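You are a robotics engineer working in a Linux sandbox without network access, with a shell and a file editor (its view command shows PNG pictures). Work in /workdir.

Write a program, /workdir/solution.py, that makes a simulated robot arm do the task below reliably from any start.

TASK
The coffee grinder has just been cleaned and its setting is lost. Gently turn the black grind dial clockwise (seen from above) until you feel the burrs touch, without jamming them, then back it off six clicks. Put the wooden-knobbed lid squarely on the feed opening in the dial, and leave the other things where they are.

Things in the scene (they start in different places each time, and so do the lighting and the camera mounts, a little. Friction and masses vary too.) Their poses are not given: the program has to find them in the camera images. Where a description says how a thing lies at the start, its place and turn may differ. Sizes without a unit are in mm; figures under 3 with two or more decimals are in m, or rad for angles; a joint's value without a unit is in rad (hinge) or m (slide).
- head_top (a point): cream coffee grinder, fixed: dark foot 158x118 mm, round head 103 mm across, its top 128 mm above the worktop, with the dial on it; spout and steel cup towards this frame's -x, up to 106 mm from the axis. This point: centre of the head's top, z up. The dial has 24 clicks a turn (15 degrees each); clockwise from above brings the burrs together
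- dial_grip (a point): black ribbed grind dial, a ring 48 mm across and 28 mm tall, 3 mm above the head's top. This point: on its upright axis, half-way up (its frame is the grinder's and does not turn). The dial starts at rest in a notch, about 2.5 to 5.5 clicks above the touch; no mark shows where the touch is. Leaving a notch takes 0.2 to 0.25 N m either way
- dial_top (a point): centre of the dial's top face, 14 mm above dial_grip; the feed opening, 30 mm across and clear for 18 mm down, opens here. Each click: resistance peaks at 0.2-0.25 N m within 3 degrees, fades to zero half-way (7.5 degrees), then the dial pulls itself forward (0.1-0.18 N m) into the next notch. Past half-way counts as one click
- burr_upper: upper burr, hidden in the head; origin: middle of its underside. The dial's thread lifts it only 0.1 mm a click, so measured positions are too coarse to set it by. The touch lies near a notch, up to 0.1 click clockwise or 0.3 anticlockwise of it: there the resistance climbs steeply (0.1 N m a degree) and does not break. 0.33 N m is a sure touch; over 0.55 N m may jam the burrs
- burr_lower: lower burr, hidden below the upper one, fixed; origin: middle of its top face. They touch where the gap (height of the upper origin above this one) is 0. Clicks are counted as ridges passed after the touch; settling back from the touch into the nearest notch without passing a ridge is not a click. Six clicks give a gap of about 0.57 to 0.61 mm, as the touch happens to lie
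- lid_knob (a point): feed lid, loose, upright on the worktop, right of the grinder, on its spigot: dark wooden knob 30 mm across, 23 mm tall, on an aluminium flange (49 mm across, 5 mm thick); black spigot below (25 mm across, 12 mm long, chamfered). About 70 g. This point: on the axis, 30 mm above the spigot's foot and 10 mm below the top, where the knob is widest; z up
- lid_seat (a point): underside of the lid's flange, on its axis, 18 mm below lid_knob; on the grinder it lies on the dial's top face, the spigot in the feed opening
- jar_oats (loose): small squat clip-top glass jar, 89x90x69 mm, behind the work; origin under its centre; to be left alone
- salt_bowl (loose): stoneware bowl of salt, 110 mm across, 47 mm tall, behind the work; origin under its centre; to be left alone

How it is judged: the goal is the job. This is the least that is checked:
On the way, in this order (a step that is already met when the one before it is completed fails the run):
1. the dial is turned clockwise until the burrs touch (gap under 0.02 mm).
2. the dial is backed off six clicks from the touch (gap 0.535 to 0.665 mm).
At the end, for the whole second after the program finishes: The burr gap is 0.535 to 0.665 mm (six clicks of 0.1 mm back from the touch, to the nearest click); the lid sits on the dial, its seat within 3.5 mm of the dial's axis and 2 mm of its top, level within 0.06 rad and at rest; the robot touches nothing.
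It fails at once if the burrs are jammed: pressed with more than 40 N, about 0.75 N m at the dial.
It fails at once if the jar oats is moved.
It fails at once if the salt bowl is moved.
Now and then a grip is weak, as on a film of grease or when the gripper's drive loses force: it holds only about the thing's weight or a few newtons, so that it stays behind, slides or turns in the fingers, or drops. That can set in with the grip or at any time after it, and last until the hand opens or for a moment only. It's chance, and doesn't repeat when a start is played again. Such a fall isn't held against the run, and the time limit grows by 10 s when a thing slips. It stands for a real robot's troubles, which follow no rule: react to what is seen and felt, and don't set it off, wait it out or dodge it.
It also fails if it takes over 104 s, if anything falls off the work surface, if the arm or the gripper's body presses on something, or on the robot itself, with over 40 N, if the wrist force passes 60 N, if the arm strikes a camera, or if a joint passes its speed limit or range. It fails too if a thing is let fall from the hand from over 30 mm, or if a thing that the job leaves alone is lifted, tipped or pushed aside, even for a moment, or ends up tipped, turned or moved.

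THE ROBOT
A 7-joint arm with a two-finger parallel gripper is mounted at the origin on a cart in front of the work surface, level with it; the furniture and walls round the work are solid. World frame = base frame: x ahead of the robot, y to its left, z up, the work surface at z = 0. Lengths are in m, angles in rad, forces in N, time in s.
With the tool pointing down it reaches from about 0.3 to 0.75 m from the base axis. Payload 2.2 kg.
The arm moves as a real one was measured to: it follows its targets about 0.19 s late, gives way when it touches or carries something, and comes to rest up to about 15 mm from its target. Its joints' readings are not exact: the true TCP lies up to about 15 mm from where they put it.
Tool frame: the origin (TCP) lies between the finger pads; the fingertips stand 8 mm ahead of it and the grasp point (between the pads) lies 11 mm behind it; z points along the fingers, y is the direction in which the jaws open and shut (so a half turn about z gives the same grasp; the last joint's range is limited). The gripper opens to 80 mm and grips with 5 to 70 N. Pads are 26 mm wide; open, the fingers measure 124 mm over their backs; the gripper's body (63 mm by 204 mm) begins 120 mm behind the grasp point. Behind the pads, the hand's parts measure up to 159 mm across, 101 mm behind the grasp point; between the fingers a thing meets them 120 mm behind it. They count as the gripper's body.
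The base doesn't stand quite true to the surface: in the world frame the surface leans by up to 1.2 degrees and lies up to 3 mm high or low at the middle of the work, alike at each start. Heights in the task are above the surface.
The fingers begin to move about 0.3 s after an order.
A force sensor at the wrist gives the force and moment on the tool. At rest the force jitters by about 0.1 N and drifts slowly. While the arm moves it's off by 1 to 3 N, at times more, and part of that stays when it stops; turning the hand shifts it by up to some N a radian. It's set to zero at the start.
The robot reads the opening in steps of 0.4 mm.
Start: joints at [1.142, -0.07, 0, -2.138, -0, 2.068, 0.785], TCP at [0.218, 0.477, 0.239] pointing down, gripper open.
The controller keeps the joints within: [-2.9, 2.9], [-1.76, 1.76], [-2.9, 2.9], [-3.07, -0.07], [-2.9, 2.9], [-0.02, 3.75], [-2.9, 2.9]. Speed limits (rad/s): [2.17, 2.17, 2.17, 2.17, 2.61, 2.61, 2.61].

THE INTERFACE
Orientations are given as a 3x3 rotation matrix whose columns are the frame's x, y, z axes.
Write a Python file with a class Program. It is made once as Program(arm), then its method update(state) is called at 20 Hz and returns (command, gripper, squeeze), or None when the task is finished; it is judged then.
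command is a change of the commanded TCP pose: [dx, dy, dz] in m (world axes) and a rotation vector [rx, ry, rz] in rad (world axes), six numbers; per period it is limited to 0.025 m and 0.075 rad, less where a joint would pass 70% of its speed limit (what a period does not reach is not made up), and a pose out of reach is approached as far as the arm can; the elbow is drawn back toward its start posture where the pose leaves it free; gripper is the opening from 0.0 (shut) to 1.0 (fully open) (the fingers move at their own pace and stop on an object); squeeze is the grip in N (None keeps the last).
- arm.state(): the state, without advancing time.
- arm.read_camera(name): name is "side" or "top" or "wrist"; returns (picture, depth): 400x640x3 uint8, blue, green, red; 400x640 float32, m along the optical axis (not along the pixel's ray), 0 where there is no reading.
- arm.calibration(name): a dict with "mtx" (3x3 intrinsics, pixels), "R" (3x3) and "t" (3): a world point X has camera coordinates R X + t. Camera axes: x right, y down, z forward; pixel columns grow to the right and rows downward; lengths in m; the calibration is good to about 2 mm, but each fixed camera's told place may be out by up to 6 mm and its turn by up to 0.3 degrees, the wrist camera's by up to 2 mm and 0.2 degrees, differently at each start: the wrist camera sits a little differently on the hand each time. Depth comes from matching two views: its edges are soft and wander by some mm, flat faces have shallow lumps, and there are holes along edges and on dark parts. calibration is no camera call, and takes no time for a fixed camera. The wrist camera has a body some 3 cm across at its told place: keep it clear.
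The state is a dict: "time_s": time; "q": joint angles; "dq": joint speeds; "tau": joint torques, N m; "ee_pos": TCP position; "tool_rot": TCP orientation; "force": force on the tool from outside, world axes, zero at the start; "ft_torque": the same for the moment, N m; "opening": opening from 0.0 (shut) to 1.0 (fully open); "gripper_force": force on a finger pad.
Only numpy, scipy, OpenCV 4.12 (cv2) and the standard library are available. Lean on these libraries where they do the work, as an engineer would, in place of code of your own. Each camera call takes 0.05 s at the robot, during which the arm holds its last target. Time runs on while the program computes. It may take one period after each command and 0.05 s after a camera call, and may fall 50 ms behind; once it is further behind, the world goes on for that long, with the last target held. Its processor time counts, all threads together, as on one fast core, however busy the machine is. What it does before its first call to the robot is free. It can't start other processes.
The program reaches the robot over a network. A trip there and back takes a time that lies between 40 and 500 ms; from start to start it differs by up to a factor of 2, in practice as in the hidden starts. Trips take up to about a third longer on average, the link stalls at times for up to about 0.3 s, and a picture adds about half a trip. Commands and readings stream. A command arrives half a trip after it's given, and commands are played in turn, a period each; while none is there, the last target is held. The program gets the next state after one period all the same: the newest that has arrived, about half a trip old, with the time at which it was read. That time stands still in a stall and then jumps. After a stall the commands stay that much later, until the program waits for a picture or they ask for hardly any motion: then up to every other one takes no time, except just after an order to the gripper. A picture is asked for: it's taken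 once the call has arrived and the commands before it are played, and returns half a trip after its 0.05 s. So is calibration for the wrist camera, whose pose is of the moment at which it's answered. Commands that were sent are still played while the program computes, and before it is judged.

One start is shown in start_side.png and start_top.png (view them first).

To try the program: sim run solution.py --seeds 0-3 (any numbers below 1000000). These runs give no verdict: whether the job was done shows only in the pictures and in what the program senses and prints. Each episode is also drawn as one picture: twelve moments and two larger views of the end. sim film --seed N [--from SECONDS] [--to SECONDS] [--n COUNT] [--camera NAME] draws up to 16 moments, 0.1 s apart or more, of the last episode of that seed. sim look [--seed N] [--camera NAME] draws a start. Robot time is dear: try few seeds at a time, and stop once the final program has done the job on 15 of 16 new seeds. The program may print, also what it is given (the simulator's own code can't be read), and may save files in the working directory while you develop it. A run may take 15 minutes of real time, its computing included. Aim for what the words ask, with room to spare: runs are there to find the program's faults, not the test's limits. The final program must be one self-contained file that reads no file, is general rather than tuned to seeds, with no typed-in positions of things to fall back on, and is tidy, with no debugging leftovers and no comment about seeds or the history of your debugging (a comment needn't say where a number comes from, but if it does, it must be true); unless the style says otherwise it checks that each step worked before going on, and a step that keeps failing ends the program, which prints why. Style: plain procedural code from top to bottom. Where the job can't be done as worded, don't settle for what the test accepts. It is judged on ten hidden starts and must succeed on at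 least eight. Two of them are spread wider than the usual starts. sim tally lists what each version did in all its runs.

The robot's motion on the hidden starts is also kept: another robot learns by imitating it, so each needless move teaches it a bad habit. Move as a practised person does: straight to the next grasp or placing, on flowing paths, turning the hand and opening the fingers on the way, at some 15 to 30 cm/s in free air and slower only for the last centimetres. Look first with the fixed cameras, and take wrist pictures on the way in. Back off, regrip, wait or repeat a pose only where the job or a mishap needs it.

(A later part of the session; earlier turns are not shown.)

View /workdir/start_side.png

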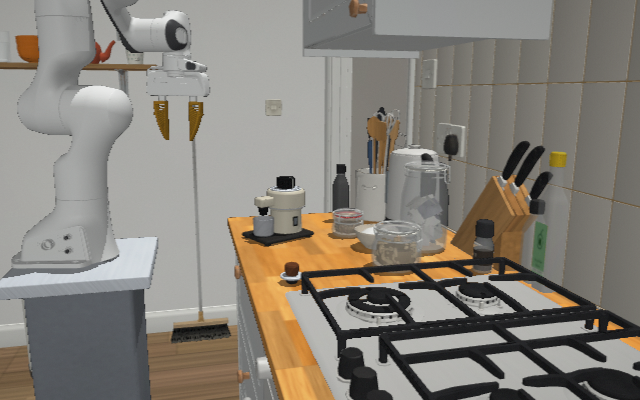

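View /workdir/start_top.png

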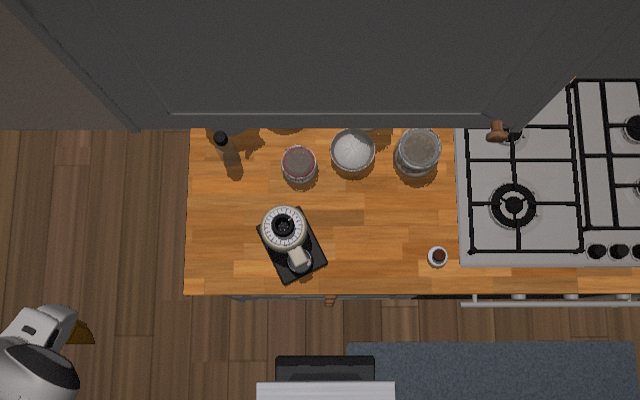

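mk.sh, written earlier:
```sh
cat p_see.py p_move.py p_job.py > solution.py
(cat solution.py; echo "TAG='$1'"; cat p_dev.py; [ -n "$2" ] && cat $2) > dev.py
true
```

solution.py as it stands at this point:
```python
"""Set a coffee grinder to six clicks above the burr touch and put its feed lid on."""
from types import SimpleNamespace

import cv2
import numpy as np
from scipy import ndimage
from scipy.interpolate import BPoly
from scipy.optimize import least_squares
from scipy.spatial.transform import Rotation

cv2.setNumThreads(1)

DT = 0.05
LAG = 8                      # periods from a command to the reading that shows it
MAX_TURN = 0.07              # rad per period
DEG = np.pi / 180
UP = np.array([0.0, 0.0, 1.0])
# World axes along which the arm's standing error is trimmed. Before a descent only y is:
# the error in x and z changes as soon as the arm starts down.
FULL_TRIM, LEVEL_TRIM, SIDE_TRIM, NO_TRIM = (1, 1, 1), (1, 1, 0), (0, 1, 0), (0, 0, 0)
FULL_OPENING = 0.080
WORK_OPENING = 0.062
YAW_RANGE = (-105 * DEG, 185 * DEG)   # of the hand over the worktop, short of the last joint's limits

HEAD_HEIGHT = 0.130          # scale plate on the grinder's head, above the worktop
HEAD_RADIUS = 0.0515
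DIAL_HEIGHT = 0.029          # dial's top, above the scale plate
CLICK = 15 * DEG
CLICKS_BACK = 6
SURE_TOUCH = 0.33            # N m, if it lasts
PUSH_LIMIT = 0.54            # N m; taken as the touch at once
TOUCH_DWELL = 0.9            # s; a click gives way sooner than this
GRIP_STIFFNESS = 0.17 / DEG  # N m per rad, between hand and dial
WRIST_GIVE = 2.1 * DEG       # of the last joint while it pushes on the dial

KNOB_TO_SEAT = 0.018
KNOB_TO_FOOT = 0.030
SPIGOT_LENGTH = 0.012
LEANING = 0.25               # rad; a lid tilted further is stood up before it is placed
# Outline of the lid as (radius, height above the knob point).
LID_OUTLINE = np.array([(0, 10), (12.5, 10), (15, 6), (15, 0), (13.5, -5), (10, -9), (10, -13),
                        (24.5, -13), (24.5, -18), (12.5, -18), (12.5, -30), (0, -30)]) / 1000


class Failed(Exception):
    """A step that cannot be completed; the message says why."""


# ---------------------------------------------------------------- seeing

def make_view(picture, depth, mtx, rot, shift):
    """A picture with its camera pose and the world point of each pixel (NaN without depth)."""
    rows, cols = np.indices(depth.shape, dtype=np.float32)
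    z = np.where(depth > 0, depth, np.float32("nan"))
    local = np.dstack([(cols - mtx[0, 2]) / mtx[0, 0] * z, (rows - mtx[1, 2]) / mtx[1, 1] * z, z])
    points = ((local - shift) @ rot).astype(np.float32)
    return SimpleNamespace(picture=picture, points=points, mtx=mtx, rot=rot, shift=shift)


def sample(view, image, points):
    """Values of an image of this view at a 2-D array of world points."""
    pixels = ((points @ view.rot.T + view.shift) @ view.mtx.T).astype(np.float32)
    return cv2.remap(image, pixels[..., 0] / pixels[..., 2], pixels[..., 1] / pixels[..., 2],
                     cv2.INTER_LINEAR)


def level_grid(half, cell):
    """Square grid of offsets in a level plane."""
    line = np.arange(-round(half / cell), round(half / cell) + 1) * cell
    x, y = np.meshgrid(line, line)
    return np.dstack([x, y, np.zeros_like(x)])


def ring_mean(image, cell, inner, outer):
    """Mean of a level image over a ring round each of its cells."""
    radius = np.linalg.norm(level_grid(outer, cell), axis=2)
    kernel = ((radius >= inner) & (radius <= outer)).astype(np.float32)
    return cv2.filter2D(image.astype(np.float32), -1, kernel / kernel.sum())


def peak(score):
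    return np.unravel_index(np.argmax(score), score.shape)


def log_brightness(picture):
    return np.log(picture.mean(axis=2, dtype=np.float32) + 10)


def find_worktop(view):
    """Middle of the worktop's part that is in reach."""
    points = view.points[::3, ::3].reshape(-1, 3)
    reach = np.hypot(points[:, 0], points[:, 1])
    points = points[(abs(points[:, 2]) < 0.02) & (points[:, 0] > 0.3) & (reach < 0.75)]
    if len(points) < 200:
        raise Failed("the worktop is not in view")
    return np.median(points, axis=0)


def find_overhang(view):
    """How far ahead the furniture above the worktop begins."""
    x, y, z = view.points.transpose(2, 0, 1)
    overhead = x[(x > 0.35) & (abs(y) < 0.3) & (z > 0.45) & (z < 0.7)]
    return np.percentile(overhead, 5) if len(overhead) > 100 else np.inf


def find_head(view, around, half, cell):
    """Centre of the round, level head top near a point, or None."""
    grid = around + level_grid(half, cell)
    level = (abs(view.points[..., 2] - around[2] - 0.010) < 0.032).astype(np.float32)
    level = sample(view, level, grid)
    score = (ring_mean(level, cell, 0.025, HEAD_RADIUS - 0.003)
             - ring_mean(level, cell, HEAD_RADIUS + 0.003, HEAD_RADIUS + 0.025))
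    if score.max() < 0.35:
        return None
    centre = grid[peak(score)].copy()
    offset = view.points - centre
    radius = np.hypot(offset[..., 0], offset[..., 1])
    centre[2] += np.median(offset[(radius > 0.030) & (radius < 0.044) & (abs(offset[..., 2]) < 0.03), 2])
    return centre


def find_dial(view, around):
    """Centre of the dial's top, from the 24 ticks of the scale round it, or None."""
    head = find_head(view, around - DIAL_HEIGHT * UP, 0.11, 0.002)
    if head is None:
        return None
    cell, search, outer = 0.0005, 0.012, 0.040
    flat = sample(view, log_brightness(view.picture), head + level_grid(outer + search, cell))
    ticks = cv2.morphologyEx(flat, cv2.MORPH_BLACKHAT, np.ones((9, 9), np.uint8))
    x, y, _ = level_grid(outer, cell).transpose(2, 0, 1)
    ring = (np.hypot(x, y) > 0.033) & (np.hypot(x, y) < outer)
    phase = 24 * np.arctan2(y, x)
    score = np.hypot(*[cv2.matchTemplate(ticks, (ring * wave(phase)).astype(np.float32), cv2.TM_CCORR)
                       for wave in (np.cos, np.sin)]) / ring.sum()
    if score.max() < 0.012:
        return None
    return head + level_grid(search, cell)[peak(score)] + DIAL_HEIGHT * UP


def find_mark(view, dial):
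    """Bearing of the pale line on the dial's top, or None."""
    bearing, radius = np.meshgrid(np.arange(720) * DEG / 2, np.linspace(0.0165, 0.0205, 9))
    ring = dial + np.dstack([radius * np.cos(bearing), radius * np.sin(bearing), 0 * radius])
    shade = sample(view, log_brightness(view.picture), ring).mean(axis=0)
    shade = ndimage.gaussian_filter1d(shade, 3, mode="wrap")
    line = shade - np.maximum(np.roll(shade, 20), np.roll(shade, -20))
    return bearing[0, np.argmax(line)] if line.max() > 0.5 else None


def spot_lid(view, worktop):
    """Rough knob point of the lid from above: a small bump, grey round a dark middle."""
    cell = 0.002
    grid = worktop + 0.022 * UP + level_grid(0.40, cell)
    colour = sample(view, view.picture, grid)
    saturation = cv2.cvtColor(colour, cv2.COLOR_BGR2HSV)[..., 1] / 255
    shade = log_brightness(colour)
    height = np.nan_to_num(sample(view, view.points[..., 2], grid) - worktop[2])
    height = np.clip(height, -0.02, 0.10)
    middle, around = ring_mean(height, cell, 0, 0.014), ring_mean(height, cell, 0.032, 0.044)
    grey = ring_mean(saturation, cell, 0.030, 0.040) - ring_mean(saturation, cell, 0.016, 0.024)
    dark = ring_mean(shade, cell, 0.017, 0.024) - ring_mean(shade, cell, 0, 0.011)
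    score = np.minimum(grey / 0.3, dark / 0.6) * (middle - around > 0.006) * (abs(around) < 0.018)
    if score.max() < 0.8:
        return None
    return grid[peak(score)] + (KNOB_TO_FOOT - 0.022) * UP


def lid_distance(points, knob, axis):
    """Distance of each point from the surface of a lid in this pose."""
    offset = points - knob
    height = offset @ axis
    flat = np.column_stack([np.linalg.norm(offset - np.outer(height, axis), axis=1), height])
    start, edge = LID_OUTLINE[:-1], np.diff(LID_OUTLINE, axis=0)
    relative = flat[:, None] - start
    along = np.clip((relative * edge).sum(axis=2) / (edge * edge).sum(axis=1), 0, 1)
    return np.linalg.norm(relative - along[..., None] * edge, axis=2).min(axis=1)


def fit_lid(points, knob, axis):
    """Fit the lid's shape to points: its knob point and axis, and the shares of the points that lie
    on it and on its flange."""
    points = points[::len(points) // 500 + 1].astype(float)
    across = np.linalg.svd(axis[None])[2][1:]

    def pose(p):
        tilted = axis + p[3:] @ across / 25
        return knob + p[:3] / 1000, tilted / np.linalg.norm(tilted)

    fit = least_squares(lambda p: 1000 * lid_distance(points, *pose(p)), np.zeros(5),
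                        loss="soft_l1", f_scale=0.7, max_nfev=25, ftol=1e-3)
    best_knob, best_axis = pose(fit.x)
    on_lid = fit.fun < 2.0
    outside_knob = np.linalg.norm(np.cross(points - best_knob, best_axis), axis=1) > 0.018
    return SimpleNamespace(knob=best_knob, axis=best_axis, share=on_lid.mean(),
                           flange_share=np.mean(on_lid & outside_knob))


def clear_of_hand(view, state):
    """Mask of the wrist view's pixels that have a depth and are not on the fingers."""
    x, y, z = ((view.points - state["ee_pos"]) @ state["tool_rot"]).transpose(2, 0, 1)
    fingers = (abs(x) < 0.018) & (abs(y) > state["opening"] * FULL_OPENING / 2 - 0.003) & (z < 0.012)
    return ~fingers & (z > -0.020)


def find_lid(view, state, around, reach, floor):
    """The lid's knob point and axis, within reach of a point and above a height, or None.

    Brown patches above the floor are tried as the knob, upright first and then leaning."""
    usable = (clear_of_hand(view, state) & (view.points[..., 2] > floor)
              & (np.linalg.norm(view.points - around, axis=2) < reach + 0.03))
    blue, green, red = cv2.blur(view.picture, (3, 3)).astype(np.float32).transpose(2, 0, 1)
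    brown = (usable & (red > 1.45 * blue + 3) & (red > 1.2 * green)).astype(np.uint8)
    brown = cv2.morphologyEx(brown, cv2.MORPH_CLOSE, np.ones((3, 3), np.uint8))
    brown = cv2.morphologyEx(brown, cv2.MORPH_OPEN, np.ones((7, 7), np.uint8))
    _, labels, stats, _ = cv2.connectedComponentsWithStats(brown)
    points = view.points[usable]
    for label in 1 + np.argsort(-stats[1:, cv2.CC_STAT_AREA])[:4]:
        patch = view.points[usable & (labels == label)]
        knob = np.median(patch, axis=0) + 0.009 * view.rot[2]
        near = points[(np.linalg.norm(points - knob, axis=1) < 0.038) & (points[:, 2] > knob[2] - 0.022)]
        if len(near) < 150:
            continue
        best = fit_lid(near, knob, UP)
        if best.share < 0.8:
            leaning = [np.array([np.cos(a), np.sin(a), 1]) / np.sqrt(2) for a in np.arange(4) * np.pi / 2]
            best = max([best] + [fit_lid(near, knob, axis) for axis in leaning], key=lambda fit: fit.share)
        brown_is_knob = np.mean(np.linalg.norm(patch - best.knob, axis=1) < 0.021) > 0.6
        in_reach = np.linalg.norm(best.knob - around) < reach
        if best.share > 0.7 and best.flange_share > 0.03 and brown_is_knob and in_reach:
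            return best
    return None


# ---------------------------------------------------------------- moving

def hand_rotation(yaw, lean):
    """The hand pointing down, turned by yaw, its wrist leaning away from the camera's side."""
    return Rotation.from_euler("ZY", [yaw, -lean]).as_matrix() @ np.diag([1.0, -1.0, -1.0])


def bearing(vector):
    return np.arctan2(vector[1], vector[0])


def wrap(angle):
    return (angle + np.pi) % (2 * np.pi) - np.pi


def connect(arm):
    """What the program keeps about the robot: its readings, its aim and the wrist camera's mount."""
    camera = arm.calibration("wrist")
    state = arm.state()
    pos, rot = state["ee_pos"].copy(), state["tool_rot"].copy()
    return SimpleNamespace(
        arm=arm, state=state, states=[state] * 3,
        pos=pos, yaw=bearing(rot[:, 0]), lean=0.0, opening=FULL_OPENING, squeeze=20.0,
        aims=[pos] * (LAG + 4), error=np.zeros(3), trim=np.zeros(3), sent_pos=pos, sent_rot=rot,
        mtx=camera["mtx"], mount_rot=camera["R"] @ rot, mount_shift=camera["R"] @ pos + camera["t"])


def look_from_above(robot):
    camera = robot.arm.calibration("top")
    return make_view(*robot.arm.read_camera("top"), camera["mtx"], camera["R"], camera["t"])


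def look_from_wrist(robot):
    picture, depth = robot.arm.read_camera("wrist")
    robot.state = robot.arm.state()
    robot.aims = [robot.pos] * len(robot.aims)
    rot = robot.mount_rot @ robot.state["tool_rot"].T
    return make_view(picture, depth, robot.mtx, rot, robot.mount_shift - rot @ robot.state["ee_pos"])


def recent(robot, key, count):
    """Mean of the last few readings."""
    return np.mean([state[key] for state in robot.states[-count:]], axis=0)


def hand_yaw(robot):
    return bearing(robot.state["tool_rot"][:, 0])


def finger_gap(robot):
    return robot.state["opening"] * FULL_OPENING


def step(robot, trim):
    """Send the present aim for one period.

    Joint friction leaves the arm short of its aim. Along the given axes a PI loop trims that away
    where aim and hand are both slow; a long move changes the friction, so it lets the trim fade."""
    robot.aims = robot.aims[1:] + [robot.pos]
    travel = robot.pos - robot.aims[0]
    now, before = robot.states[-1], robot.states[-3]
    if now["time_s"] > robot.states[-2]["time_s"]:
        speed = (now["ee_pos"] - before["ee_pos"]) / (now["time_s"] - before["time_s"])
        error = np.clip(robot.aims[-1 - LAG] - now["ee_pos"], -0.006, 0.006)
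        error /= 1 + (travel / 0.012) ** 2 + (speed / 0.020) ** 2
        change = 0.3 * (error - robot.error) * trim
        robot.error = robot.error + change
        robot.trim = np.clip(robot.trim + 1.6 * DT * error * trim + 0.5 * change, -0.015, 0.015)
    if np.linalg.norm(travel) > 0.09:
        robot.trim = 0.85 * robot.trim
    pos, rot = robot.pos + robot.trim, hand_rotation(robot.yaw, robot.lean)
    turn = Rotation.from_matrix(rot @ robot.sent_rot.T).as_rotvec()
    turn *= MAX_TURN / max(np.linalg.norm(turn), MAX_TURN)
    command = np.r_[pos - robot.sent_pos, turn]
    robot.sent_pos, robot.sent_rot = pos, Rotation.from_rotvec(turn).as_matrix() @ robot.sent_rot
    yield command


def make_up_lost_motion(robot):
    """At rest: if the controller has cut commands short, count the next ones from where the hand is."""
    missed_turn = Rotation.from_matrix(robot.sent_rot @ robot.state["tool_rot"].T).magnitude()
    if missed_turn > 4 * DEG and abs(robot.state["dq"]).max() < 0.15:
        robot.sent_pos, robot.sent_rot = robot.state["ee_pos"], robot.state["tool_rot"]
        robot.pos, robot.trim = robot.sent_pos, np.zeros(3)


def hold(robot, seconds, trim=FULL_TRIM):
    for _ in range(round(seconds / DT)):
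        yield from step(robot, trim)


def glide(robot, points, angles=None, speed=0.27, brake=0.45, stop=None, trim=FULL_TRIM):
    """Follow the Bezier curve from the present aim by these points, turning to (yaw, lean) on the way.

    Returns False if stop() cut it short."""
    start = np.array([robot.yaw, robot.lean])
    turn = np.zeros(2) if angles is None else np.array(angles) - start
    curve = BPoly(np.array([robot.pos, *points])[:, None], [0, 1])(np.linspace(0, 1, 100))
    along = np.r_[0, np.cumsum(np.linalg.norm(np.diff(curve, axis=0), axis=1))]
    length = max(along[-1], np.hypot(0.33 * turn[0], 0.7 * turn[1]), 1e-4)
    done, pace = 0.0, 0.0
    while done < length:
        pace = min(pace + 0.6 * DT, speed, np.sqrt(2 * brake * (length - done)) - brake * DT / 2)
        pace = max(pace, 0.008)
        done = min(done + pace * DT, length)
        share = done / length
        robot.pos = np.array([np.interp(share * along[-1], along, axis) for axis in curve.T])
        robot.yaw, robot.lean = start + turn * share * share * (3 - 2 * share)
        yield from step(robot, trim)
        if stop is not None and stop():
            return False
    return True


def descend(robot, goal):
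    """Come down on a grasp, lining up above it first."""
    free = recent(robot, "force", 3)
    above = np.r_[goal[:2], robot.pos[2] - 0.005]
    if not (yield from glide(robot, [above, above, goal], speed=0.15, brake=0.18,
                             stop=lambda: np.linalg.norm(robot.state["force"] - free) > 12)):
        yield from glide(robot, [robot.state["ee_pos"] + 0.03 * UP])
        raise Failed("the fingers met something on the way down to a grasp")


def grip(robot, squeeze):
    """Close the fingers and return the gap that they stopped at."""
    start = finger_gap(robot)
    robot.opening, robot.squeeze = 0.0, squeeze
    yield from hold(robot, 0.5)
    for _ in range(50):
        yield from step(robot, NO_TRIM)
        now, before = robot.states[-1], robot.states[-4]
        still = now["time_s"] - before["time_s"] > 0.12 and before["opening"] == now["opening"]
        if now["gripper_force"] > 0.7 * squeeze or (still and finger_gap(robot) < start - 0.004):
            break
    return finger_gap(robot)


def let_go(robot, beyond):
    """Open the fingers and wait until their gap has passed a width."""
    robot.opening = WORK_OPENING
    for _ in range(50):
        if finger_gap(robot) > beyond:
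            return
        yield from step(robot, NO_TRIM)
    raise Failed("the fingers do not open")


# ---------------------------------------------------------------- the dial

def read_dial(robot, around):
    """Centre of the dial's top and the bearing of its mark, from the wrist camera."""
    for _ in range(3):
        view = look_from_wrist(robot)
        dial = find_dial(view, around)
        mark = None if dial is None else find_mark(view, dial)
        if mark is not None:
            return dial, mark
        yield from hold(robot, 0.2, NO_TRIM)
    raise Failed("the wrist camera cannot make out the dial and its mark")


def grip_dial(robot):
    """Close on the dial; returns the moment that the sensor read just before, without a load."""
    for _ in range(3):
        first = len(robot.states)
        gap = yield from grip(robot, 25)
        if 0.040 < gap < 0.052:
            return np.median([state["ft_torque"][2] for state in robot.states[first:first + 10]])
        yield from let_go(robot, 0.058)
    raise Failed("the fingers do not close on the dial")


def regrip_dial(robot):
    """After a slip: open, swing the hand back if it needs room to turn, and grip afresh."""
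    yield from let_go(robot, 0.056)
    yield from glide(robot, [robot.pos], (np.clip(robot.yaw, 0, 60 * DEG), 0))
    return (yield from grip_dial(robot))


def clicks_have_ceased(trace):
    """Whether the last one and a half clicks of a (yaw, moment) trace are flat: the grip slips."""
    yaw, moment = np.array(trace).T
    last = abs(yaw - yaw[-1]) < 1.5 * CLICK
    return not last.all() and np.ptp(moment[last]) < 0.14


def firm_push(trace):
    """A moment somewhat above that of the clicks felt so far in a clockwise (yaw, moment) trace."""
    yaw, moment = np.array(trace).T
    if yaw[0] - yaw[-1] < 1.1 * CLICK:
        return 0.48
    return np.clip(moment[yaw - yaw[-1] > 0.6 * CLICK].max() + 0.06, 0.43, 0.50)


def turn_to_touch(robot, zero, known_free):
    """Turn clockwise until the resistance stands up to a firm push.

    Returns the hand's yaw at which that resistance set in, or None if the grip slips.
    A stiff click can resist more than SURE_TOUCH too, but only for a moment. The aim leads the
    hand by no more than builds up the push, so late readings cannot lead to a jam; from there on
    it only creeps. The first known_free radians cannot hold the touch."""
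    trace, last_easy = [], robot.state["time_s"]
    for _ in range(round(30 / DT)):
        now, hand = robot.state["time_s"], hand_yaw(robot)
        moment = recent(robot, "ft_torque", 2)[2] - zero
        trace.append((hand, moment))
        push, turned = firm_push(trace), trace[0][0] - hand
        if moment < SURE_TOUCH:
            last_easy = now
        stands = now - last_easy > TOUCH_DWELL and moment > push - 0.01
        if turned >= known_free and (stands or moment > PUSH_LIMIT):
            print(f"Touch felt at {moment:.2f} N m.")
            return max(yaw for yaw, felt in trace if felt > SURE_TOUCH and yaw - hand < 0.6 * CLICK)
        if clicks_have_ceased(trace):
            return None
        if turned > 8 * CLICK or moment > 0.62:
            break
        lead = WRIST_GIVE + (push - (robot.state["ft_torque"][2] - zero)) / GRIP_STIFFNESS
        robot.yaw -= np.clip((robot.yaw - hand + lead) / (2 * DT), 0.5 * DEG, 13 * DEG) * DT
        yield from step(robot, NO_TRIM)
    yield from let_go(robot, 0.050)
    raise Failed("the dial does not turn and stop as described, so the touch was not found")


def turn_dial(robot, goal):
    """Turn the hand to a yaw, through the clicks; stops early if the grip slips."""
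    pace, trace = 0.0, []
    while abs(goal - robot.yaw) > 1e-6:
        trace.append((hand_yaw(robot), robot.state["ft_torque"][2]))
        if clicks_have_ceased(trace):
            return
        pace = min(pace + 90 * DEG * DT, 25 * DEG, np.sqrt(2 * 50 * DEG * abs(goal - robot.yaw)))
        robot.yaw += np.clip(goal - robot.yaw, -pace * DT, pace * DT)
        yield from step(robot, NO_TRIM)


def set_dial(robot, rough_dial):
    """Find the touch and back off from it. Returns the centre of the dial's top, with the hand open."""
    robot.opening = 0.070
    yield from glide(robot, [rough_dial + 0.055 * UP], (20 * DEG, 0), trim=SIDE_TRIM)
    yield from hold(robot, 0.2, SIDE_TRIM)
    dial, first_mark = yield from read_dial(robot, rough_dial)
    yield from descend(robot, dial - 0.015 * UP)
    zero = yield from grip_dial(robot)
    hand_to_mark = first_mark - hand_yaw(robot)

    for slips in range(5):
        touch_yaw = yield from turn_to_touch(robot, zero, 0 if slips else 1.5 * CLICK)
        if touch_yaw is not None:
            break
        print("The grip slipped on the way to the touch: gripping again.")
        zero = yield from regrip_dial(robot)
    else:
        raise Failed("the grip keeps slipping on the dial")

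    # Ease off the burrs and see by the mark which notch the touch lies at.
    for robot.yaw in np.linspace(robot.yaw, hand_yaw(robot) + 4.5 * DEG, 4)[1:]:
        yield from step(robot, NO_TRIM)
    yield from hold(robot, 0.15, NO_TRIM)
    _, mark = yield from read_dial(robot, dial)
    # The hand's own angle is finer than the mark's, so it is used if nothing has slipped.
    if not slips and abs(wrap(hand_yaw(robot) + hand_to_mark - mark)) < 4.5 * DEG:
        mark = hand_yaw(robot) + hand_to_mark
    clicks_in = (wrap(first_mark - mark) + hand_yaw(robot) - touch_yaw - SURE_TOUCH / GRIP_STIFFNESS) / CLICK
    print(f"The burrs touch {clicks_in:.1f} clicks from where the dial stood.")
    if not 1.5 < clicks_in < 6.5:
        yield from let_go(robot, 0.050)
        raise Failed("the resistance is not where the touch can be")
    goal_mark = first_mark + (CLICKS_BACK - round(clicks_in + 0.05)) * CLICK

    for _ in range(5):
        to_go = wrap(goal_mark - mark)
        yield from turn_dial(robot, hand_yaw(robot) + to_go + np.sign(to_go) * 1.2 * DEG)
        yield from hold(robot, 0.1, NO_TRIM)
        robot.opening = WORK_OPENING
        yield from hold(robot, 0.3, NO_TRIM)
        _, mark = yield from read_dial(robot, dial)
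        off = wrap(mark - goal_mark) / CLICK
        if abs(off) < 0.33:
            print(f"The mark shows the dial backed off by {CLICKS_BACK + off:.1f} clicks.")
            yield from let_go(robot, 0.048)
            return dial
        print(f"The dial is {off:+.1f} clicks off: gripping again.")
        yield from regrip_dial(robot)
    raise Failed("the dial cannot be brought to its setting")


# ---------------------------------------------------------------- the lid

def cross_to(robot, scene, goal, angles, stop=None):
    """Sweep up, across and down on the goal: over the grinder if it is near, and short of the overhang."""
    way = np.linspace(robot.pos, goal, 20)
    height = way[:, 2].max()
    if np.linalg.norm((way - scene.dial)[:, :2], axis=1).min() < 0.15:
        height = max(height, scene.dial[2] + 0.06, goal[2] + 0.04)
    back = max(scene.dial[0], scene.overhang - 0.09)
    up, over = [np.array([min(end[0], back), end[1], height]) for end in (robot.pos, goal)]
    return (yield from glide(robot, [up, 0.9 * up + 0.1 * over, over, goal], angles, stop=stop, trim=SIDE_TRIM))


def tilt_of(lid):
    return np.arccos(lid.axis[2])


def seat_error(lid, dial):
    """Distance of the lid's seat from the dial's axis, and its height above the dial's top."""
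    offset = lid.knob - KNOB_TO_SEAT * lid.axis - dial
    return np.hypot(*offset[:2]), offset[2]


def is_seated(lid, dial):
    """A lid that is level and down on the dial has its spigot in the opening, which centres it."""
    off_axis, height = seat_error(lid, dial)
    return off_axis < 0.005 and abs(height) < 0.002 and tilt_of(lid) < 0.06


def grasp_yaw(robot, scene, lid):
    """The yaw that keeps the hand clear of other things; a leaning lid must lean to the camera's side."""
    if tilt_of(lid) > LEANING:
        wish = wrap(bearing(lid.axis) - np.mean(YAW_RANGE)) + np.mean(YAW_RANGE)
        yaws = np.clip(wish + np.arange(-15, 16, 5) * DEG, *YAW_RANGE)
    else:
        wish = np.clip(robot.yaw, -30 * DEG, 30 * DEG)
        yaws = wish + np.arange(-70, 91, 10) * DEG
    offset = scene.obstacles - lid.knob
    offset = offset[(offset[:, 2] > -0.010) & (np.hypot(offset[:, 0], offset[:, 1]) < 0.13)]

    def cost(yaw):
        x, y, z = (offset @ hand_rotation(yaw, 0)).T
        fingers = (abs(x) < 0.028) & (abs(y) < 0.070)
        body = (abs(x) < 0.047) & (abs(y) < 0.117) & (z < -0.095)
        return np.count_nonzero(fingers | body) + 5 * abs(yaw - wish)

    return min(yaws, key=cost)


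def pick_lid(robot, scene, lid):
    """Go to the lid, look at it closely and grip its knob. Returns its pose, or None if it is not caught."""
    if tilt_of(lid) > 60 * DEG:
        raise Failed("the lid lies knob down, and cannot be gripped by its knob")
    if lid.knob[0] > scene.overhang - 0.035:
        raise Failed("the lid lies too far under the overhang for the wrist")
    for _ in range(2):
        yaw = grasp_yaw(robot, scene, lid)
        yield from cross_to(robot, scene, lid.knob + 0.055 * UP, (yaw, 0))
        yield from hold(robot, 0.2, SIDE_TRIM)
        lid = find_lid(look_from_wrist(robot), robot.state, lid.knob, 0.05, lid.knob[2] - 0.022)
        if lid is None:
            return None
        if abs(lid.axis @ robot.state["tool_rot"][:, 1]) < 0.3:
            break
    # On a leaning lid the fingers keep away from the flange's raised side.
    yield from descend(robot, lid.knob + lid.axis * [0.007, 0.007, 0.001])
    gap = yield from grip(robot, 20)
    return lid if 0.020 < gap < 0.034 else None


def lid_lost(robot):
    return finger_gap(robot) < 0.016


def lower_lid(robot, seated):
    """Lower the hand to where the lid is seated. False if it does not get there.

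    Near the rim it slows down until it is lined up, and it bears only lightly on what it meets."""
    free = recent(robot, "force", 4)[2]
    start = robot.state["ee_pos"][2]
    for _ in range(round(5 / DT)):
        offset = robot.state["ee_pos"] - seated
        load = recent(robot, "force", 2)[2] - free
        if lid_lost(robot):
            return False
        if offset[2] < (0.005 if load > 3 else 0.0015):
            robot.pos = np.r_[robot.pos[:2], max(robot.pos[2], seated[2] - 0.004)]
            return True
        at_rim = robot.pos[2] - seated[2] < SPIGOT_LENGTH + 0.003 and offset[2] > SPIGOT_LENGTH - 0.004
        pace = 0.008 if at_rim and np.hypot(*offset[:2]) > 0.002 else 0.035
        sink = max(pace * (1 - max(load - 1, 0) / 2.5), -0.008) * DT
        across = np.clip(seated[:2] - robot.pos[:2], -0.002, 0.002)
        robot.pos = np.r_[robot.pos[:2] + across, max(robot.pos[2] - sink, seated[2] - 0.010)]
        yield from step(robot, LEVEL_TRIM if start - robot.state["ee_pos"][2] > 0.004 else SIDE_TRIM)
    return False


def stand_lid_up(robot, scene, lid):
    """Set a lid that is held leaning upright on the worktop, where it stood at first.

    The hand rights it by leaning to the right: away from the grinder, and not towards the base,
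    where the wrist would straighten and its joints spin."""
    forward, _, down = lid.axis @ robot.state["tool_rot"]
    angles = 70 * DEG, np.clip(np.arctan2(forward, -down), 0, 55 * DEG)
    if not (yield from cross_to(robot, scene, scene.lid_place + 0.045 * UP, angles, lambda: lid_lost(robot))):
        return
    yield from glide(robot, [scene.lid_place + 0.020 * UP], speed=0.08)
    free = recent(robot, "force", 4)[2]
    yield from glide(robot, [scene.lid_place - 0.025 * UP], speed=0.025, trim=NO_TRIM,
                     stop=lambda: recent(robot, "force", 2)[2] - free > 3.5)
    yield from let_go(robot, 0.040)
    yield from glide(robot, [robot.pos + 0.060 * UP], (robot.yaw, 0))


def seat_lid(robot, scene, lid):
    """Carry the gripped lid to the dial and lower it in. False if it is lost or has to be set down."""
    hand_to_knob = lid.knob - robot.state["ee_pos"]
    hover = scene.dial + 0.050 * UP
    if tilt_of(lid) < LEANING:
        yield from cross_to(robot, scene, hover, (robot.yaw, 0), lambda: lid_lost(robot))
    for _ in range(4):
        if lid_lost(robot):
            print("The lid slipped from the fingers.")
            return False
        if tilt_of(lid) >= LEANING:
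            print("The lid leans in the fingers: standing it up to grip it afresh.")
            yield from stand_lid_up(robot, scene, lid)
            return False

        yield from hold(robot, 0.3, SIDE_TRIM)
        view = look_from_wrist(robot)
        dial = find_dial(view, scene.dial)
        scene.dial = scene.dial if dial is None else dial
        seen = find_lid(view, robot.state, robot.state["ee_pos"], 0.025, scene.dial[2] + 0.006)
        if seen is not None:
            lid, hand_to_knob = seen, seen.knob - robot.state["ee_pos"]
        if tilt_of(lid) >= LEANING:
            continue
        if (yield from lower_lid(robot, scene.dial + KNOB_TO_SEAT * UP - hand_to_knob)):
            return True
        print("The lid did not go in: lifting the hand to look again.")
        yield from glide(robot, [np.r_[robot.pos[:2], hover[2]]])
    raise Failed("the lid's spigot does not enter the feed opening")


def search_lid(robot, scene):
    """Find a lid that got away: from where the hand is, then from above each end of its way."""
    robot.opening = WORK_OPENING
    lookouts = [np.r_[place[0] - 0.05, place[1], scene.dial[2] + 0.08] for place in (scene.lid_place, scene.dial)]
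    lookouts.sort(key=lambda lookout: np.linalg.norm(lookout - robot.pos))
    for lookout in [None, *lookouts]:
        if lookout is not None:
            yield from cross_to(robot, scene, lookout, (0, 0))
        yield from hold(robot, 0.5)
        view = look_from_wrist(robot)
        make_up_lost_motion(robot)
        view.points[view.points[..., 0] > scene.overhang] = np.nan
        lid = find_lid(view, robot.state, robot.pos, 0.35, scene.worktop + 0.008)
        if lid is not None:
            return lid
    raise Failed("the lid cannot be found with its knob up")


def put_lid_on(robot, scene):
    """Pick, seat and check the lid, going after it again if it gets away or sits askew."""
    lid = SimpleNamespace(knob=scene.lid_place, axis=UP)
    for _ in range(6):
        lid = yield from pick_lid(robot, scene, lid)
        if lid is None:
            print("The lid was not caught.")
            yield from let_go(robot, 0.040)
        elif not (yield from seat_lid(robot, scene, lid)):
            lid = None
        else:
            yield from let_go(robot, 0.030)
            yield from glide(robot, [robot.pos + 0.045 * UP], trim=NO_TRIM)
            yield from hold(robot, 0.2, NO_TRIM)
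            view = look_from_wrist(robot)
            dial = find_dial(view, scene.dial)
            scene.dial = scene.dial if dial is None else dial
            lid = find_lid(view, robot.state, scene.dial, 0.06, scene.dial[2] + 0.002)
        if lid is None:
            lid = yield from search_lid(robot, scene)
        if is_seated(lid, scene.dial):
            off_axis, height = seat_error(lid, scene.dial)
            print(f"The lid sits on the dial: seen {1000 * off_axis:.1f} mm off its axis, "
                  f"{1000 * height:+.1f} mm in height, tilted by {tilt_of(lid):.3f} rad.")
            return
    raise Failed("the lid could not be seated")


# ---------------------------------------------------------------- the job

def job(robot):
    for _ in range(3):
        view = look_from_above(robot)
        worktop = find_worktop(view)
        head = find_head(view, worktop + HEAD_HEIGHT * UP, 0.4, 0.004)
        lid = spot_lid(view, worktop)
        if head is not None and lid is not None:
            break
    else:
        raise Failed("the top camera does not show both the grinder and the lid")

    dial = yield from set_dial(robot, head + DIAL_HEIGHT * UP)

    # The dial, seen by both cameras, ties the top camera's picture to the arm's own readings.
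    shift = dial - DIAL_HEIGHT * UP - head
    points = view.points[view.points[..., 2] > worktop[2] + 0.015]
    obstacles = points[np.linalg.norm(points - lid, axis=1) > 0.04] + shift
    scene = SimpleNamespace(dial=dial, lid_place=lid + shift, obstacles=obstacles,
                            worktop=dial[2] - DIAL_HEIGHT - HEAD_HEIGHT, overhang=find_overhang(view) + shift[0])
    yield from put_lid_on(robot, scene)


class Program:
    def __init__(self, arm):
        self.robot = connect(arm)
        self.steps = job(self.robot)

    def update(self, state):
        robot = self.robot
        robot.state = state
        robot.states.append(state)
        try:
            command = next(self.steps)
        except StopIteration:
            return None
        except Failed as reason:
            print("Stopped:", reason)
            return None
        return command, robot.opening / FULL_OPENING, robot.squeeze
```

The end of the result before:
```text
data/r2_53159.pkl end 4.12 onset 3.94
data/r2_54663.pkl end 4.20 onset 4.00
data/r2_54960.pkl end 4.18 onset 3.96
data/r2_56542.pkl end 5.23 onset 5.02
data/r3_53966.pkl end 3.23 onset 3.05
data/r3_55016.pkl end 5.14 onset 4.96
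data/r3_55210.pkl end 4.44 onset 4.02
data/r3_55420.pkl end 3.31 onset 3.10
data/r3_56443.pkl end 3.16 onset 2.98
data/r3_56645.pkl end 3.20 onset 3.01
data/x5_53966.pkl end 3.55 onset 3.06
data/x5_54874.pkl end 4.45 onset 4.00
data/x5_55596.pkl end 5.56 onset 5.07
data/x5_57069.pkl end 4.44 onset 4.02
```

```bash
cd /workdir; python3 - <<'E'
s=open('p_job.py').read()
s=s.replace("    goal_mark = first_mark + (CLICKS_BACK - round(clicks_in + 0.05)) * CLICK","    # The touch lies from 0.3 click before its notch to 0.1 past it.\n    goal_mark = first_mark + (CLICKS_BACK - round(clicks_in + 0.1)) * CLICK")
open('p_job.py','w').write(s)
E
sh mk.sh r6; md5sum solution.py; sim run solution.py --seeds 300-307 | grep -v drawn
```

```text
ca6f97f8d9e72b57b18b1d2822854be2  solution.py
seed 300: ran (39.84 s, 0.52 s of it while the program computed)
  peaks (forces smoothed over 0.04 s; joint_speed as a share of its limit): {'wrist_N': 6.7, 'joint_speed': 0.25}
  printed:
    Touch felt at 0.52 N m.
    The burrs touch 5.0 clicks from where the dial stood.
    The mark shows the dial backed off by 6.0 clicks.
    The lid slipped from the fingers.
    The lid sits on the dial: seen 1.0 mm off its axis, -0.4 mm in height, tilted by 0.026 rad.
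seed 301: ran (36.2 s, 0.42 s of it while the program computed)
  peaks (forces smoothed over 0.04 s; joint_speed as a share of its limit): {'wrist_N': 7.0, 'joint_speed': 0.26}
  printed:
    Touch felt at 0.51 N m.
    The burrs touch 5.1 clicks from where the dial stood.
    The mark shows the dial backed off by 5.9 clicks.
    The lid sits on the dial: seen 2.7 mm off its axis, -0.2 mm in height, tilted by 0.006 rad.
seed 302: ran (30.84 s, 0.27 s of it while the program computed)
  peaks (forces smoothed over 0.04 s; joint_speed as a share of its limit): {'wrist_N': 5.8, 'joint_speed': 0.3}
  printed:
    Touch felt at 0.45 N m.
    The burrs touch 3.0 clicks from where the dial stood.
    The mark shows the dial backed off by 6.1 clicks.
    The lid sits on the dial: seen 1.7 mm off its axis, -0.1 mm in height, tilted by 0.010 rad.
seed 303: ran (38.51 s, 0.19 s of it while the program computed)
  peaks (forces smoothed over 0.04 s; joint_speed as a share of its limit): {'wrist_N': 7.84, 'joint_speed': 0.28}
  printed:
    Touch felt at 0.54 N m.
    The burrs touch 5.0 clicks from where the dial stood.
    The mark shows the dial backed off by 6.1 clicks.
    The lid sits on the dial: seen 2.9 mm off its axis, -0.2 mm in height, tilted by 0.011 rad.
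seed 304: ran (39.31 s, 0.54 s of it while the program computed)
  peaks (forces smoothed over 0.04 s; joint_speed as a share of its limit): {'wrist_N': 7.98, 'joint_speed': 0.31}
  printed:
    Touch felt at 0.54 N m.
    The burrs touch 3.9 clicks from where the dial stood.
    The mark shows the dial backed off by 6.1 clicks.
    The lid slipped from the fingers.
    The lid sits on the dial: seen 1.6 mm off its axis, -0.1 mm in height, tilted by 0.006 rad.
seed 305: ran (31.2 s, 0.38 s of it while the program computed)
  peaks (forces smoothed over 0.04 s; joint_speed as a share of its limit): {'wrist_N': 7.3, 'joint_speed': 0.27}
  printed:
    Touch felt at 0.47 N m.
    The burrs touch 4.0 clicks from where the dial stood.
    The mark shows the dial backed off by 5.9 clicks.
    The lid sits on the dial: seen 1.0 mm off its axis, +0.0 mm in height, tilted by 0.008 rad.
seed 306: ran (33.38 s, 0.33 s of it while the program computed)
  peaks (forces smoothed over 0.04 s; joint_speed as a share of its limit): {'wrist_N': 6.67, 'joint_speed': 0.27}
  printed:
    Touch felt at 0.44 N m.
    The burrs touch 3.2 clicks from where the dial stood.
    The mark shows the dial backed off by 5.9 clicks.
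    The lid sits on the dial: seen 3.0 mm off its axis, -0.2 mm in height, tilted by 0.017 rad.
seed 307: ran (37.84 s, 0.35 s of it while the program computed)
  peaks (forces smoothed over 0.04 s; joint_speed as a share of its limit): {'wrist_N': 7.21, 'joint_speed': 0.27}
  printed:
    Touch felt at 0.43 N m.
    The burrs touch 4.1 clicks from where the dial stood.
    The mark shows the dial backed off by 6.2 clicks.
    The lid sits on the dial: seen 2.5 mm off its axis, -0.3 mm in height, tilted by 0.005 rad.
8 run
```

```bash
cd /workdir; sim film --seed 300 --from 28 --to 39.8 --n 16 --camera side; sim film --seed 304 --from 27 --to 39 --n 16 --camera wrist; sim run solution.py --seeds 308-315 | grep -v drawn; ls -t pics | head -12
```

```text
picture: /workdir/pics/part_1_300.png
picture: /workdir/pics/part_2_304.png
seed 308: ran (40.62 s, 0.28 s of it while the program computed)
  peaks (forces smoothed over 0.04 s; joint_speed as a share of its limit): {'wrist_N': 8.12, 'joint_speed': 0.25}
  printed:
    Touch felt at 0.51 N m.
    The burrs touch 5.0 clicks from where the dial stood.
    The mark shows the dial backed off by 6.0 clicks.
    The lid sits on the dial: seen 1.0 mm off its axis, -0.2 mm in height, tilted by 0.015 rad.
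seed 309: ran (35.13 s, 0.28 s of it while the program computed)
  peaks (forces smoothed over 0.04 s; joint_speed as a share of its limit): {'wrist_N': 8.72, 'joint_speed': 0.28}
  printed:
    Touch felt at 0.43 N m.
    The burrs touch 5.0 clicks from where the dial stood.
    The mark shows the dial backed off by 6.1 clicks.
    The lid sits on the dial: seen 2.4 mm off its axis, -0.3 mm in height, tilted by 0.009 rad.
seed 310: ran (32.49 s, 0.28 s of it while the program computed)
  peaks (forces smoothed over 0.04 s; joint_speed as a share of its limit): {'wrist_N': 8.0, 'joint_speed': 0.32}
  printed:
    Touch felt at 0.45 N m.
    The burrs touch 4.1 clicks from where the dial stood.
    The mark shows the dial backed off by 6.0 clicks.
    The lid sits on the dial: seen 2.8 mm off its axis, -0.1 mm in height, tilted by 0.003 rad.
seed 311: ran (33.98 s, 0.35 s of it while the program computed)
  peaks (forces smoothed over 0.04 s; joint_speed as a share of its limit): {'wrist_N': 8.83, 'joint_speed': 0.29}
  printed:
    Touch felt at 0.54 N m.
    The burrs touch 4.9 clicks from where the dial stood.
    The mark shows the dial backed off by 6.1 clicks.
    The lid sits on the dial: seen 2.0 mm off its axis, -0.5 mm in height, tilted by 0.014 rad.
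seed 312: ran (35.57 s, 0.38 s of it while the program computed)
  peaks (forces smoothed over 0.04 s; joint_speed as a share of its limit): {'wrist_N': 6.97, 'joint_speed': 0.27}
  printed:
    Touch felt at 0.46 N m.
    The burrs touch 3.9 clicks from where the dial stood.
    The mark shows the dial backed off by 6.1 clicks.
    The lid sits on the dial: seen 0.6 mm off its axis, -0.3 mm in height, tilted by 0.011 rad.
seed 313: ran (32.98 s, 0.36 s of it while the program computed)
  peaks (forces smoothed over 0.04 s; joint_speed as a share of its limit): {'wrist_N': 8.3, 'joint_speed': 0.31}
  printed:
    Touch felt at 0.55 N m.
    The burrs touch 3.9 clicks from where the dial stood.
    The mark shows the dial backed off by 6.1 clicks.
    The lid sits on the dial: seen 2.6 mm off its axis, -0.1 mm in height, tilted by 0.013 rad.
seed 314: ran (35.04 s, 0.18 s of it while the program computed)
  peaks (forces smoothed over 0.04 s; joint_speed as a share of its limit): {'wrist_N': 8.2, 'joint_speed': 0.26}
  printed:
    Touch felt at 0.51 N m.
    The burrs touch 4.9 clicks from where the dial stood.
    The mark shows the dial backed off by 6.0 clicks.
    The lid sits on the dial: seen 2.1 mm off its axis, -0.1 mm in height, tilted by 0.015 rad.
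seed 315: ran (33.07 s, 0.28 s of it while the program computed)
  peaks (forces smoothed over 0.04 s; joint_speed as a share of its limit): {'wrist_N': 7.3, 'joint_speed': 0.29}
  printed:
    Touch felt at 0.53 N m.
    The burrs touch 4.8 clicks from where the dial stood.
    The mark shows the dial backed off by 6.0 clicks.
    The lid sits on the dial: seen 1.9 mm off its axis, -0.1 mm in height, tilted by 0.008 rad.
8 run
film_81_315.png
film_81_314.png
film_81_313.png
film_81_312.png
film_81_311.png
film_81_310.png
film_81_309.png
film_81_308.png
part_2_304.png
part_1_300.png
film_73_307.png
film_73_306.png
```

View /workdir/pics/part_1_300.png

View /workdir/pics/part_2_304.png

```bash
cd /workdir; python3 - <<'E'
import cv2,numpy as np,glob
I=[cv2.resize(cv2.imread(sorted(glob.glob('pics/film_*_%d.png'%s))[-1])[675:,:600],None,fx=.75,fy=.75) for s in range(300,316)]
cv2.imwrite('a.png',np.vstack([np.hstack(I[i:i+4]) for i in range(0,16,4)]))
E
sim tally | tail -8; md5sum solution.py; grep -n -i -E "seed|debug|pickle|open\(" solution.py; awk 'length>120' solution.py | wc -l
```

View /workdir/a.png

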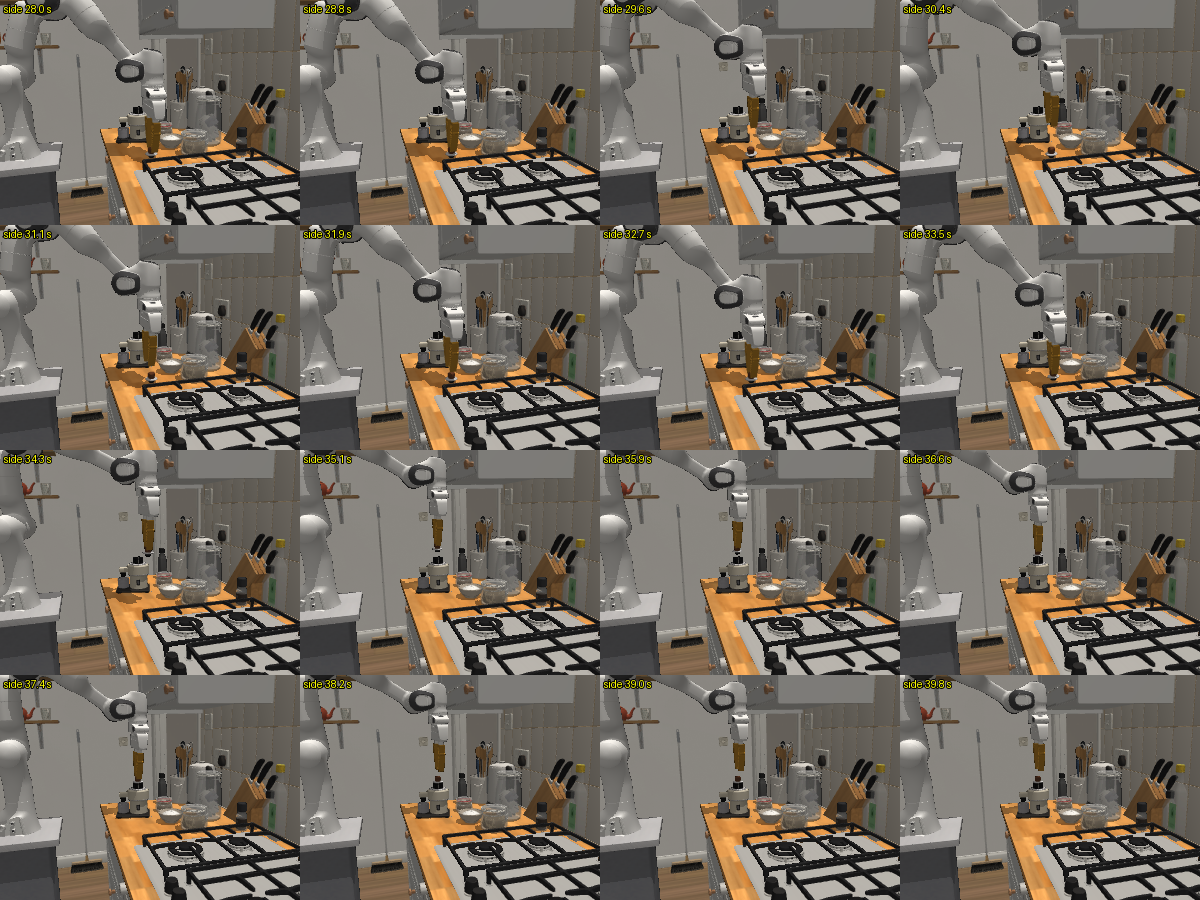

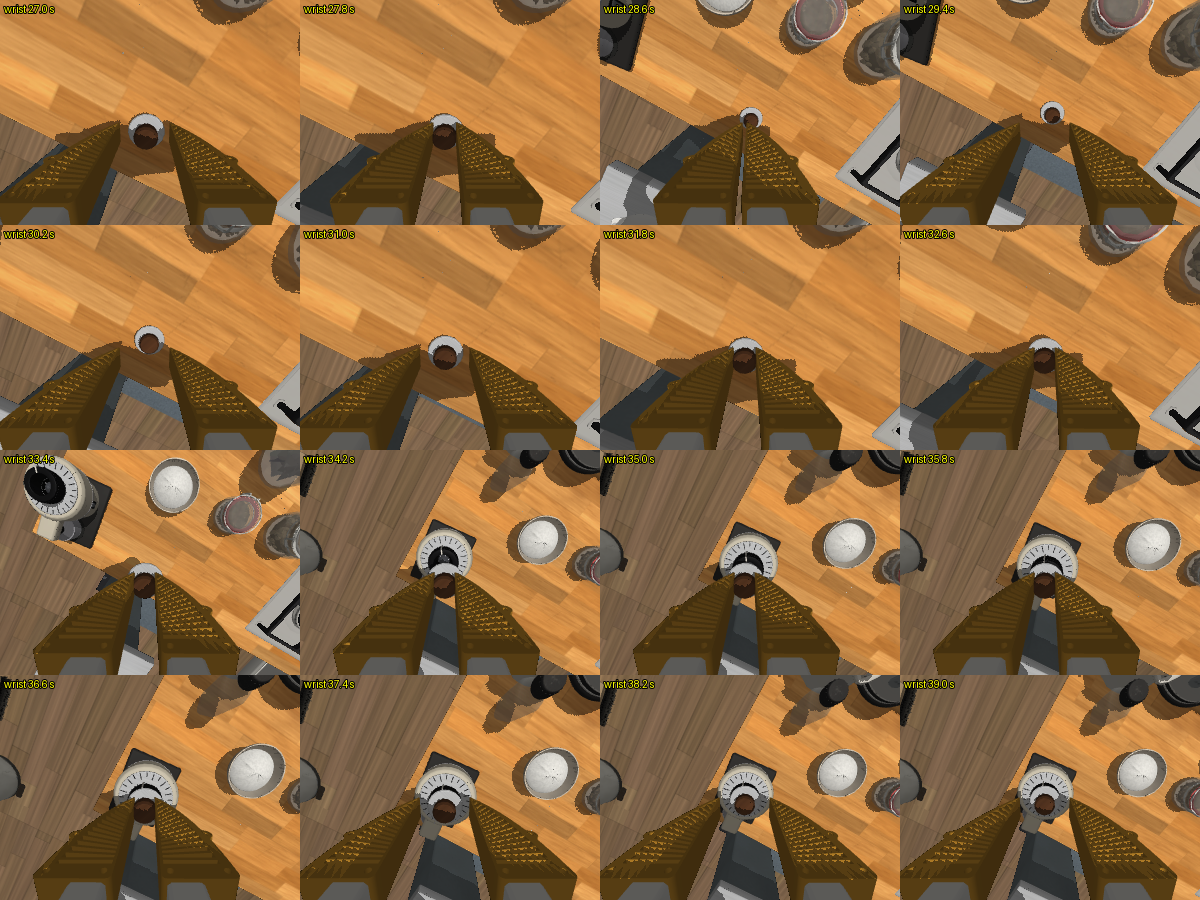

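```text
version 10, solution.py: 6 runs, on seeds 100-105; peak wrist force 8 N, highest fall 0 mm, largest shift of a thing to be left alone 0 mm
version 11, dev.py: 4 runs, on seeds 13,100,103,105; peak wrist force 6 N, highest fall 0 mm, largest shift of a thing to be left alone 0 mm
version 12, dev.py: 4 runs, on seeds 4,20-22; peak wrist force 10 N, highest fall 58 mm, largest shift of a thing to be left alone 0 mm
version 13, dev.py: 4 runs, on seeds 4,6-7,21; peak wrist force 12 N, highest fall 62 mm, largest shift of a thing to be left alone 0 mm
version 14, dev.py: 4 runs, on seeds 4-6,21; peak wrist force 6 N, highest fall 89 mm, largest shift of a thing to be left alone 0 mm
version 15, dev.py: 2 runs, on seeds 4,21; peak wrist force 7 N, highest fall 58 mm, largest shift of a thing to be left alone 0 mm
version 16, solution.py: 8 runs, on seeds 200-207; peak wrist force 10 N, highest fall 0 mm, largest shift of a thing to be left alone 0 mm
version 17, solution.py as it stands: 16 runs, on seeds 300-315; peak wrist force 9 N, highest fall 0 mm, largest shift of a thing to be left alone 0 mm
ca6f97f8d9e72b57b18b1d2822854be2  solution.py
0
```

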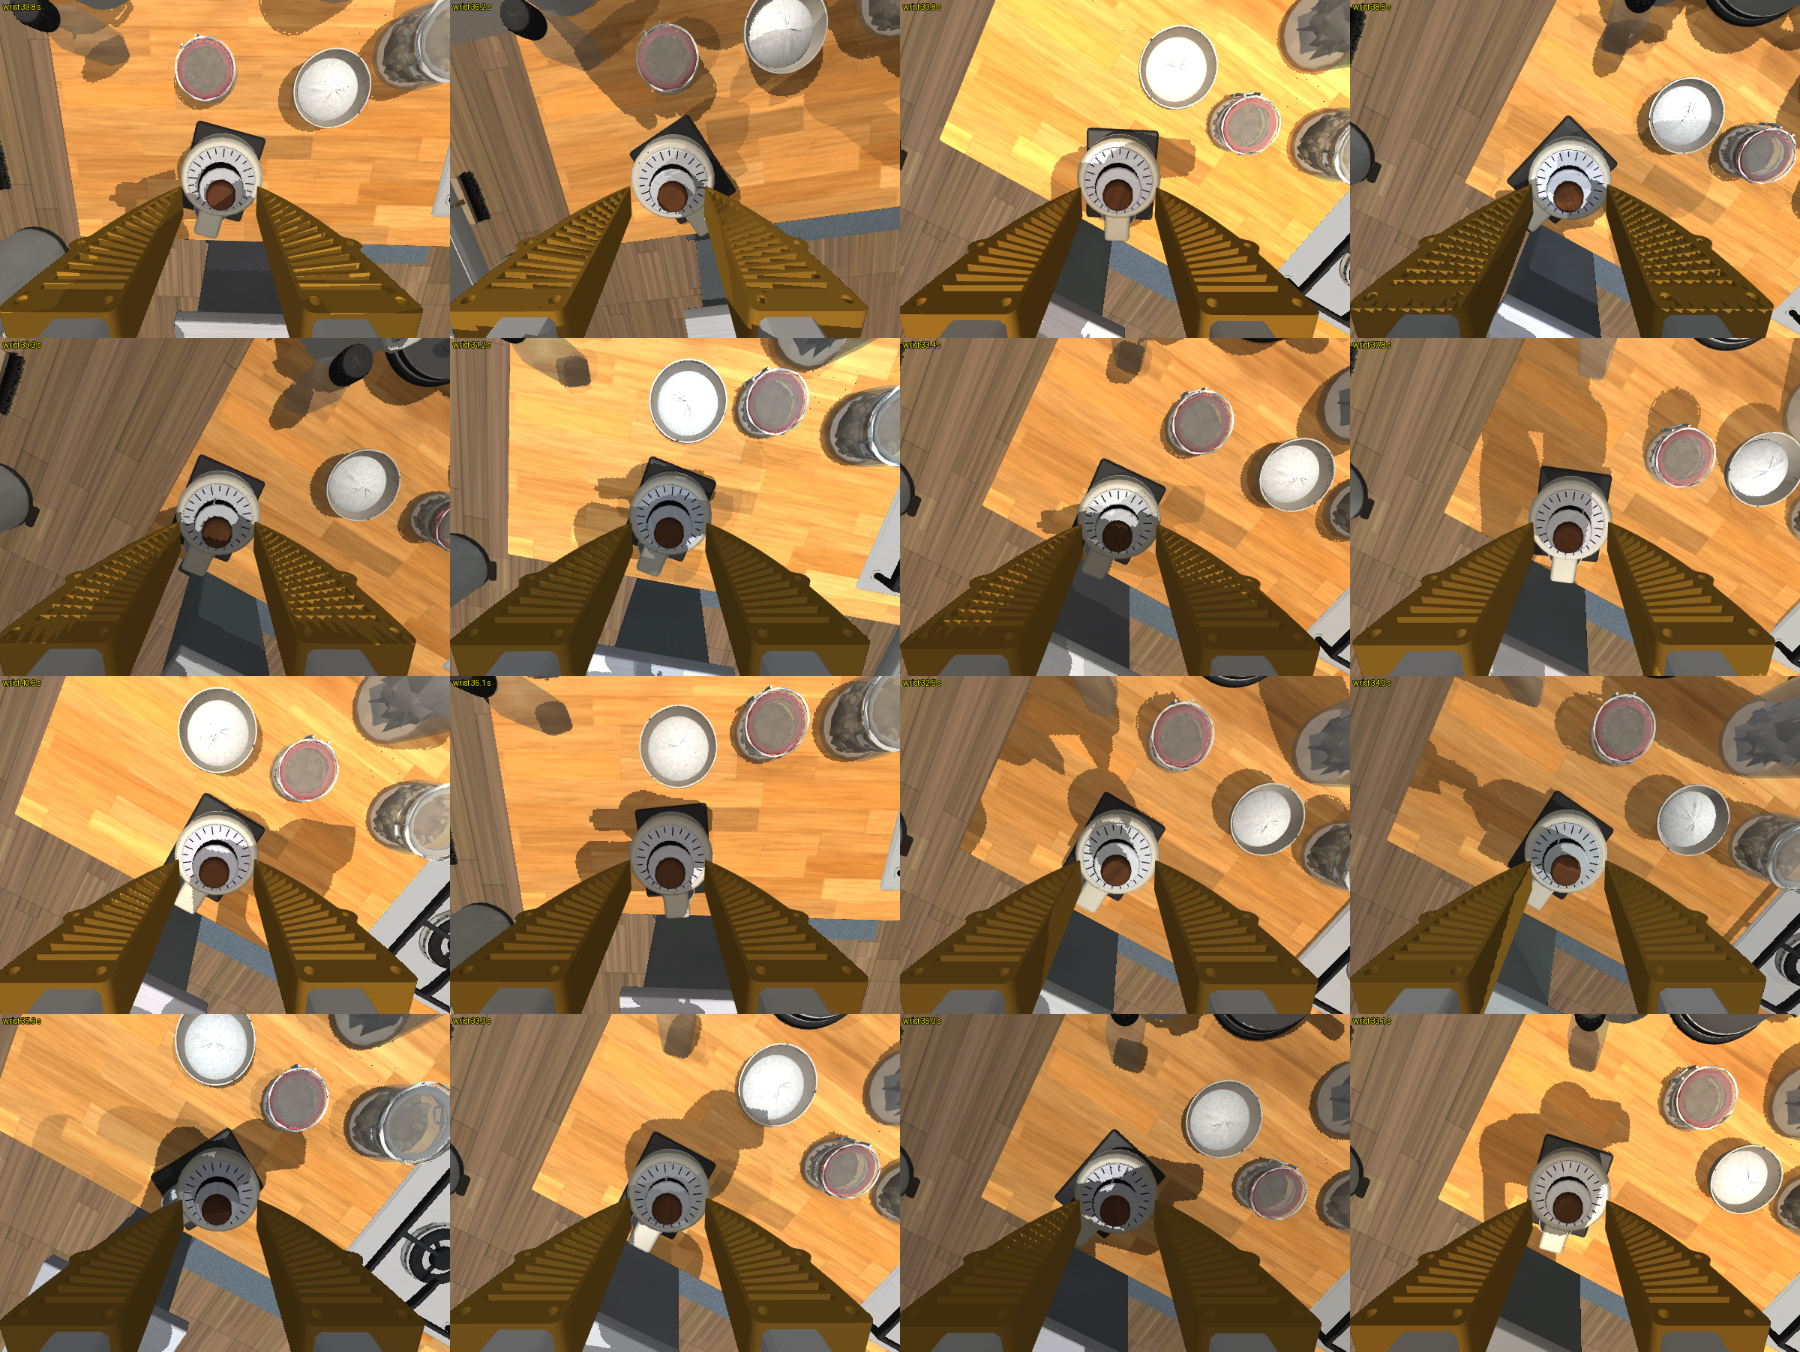

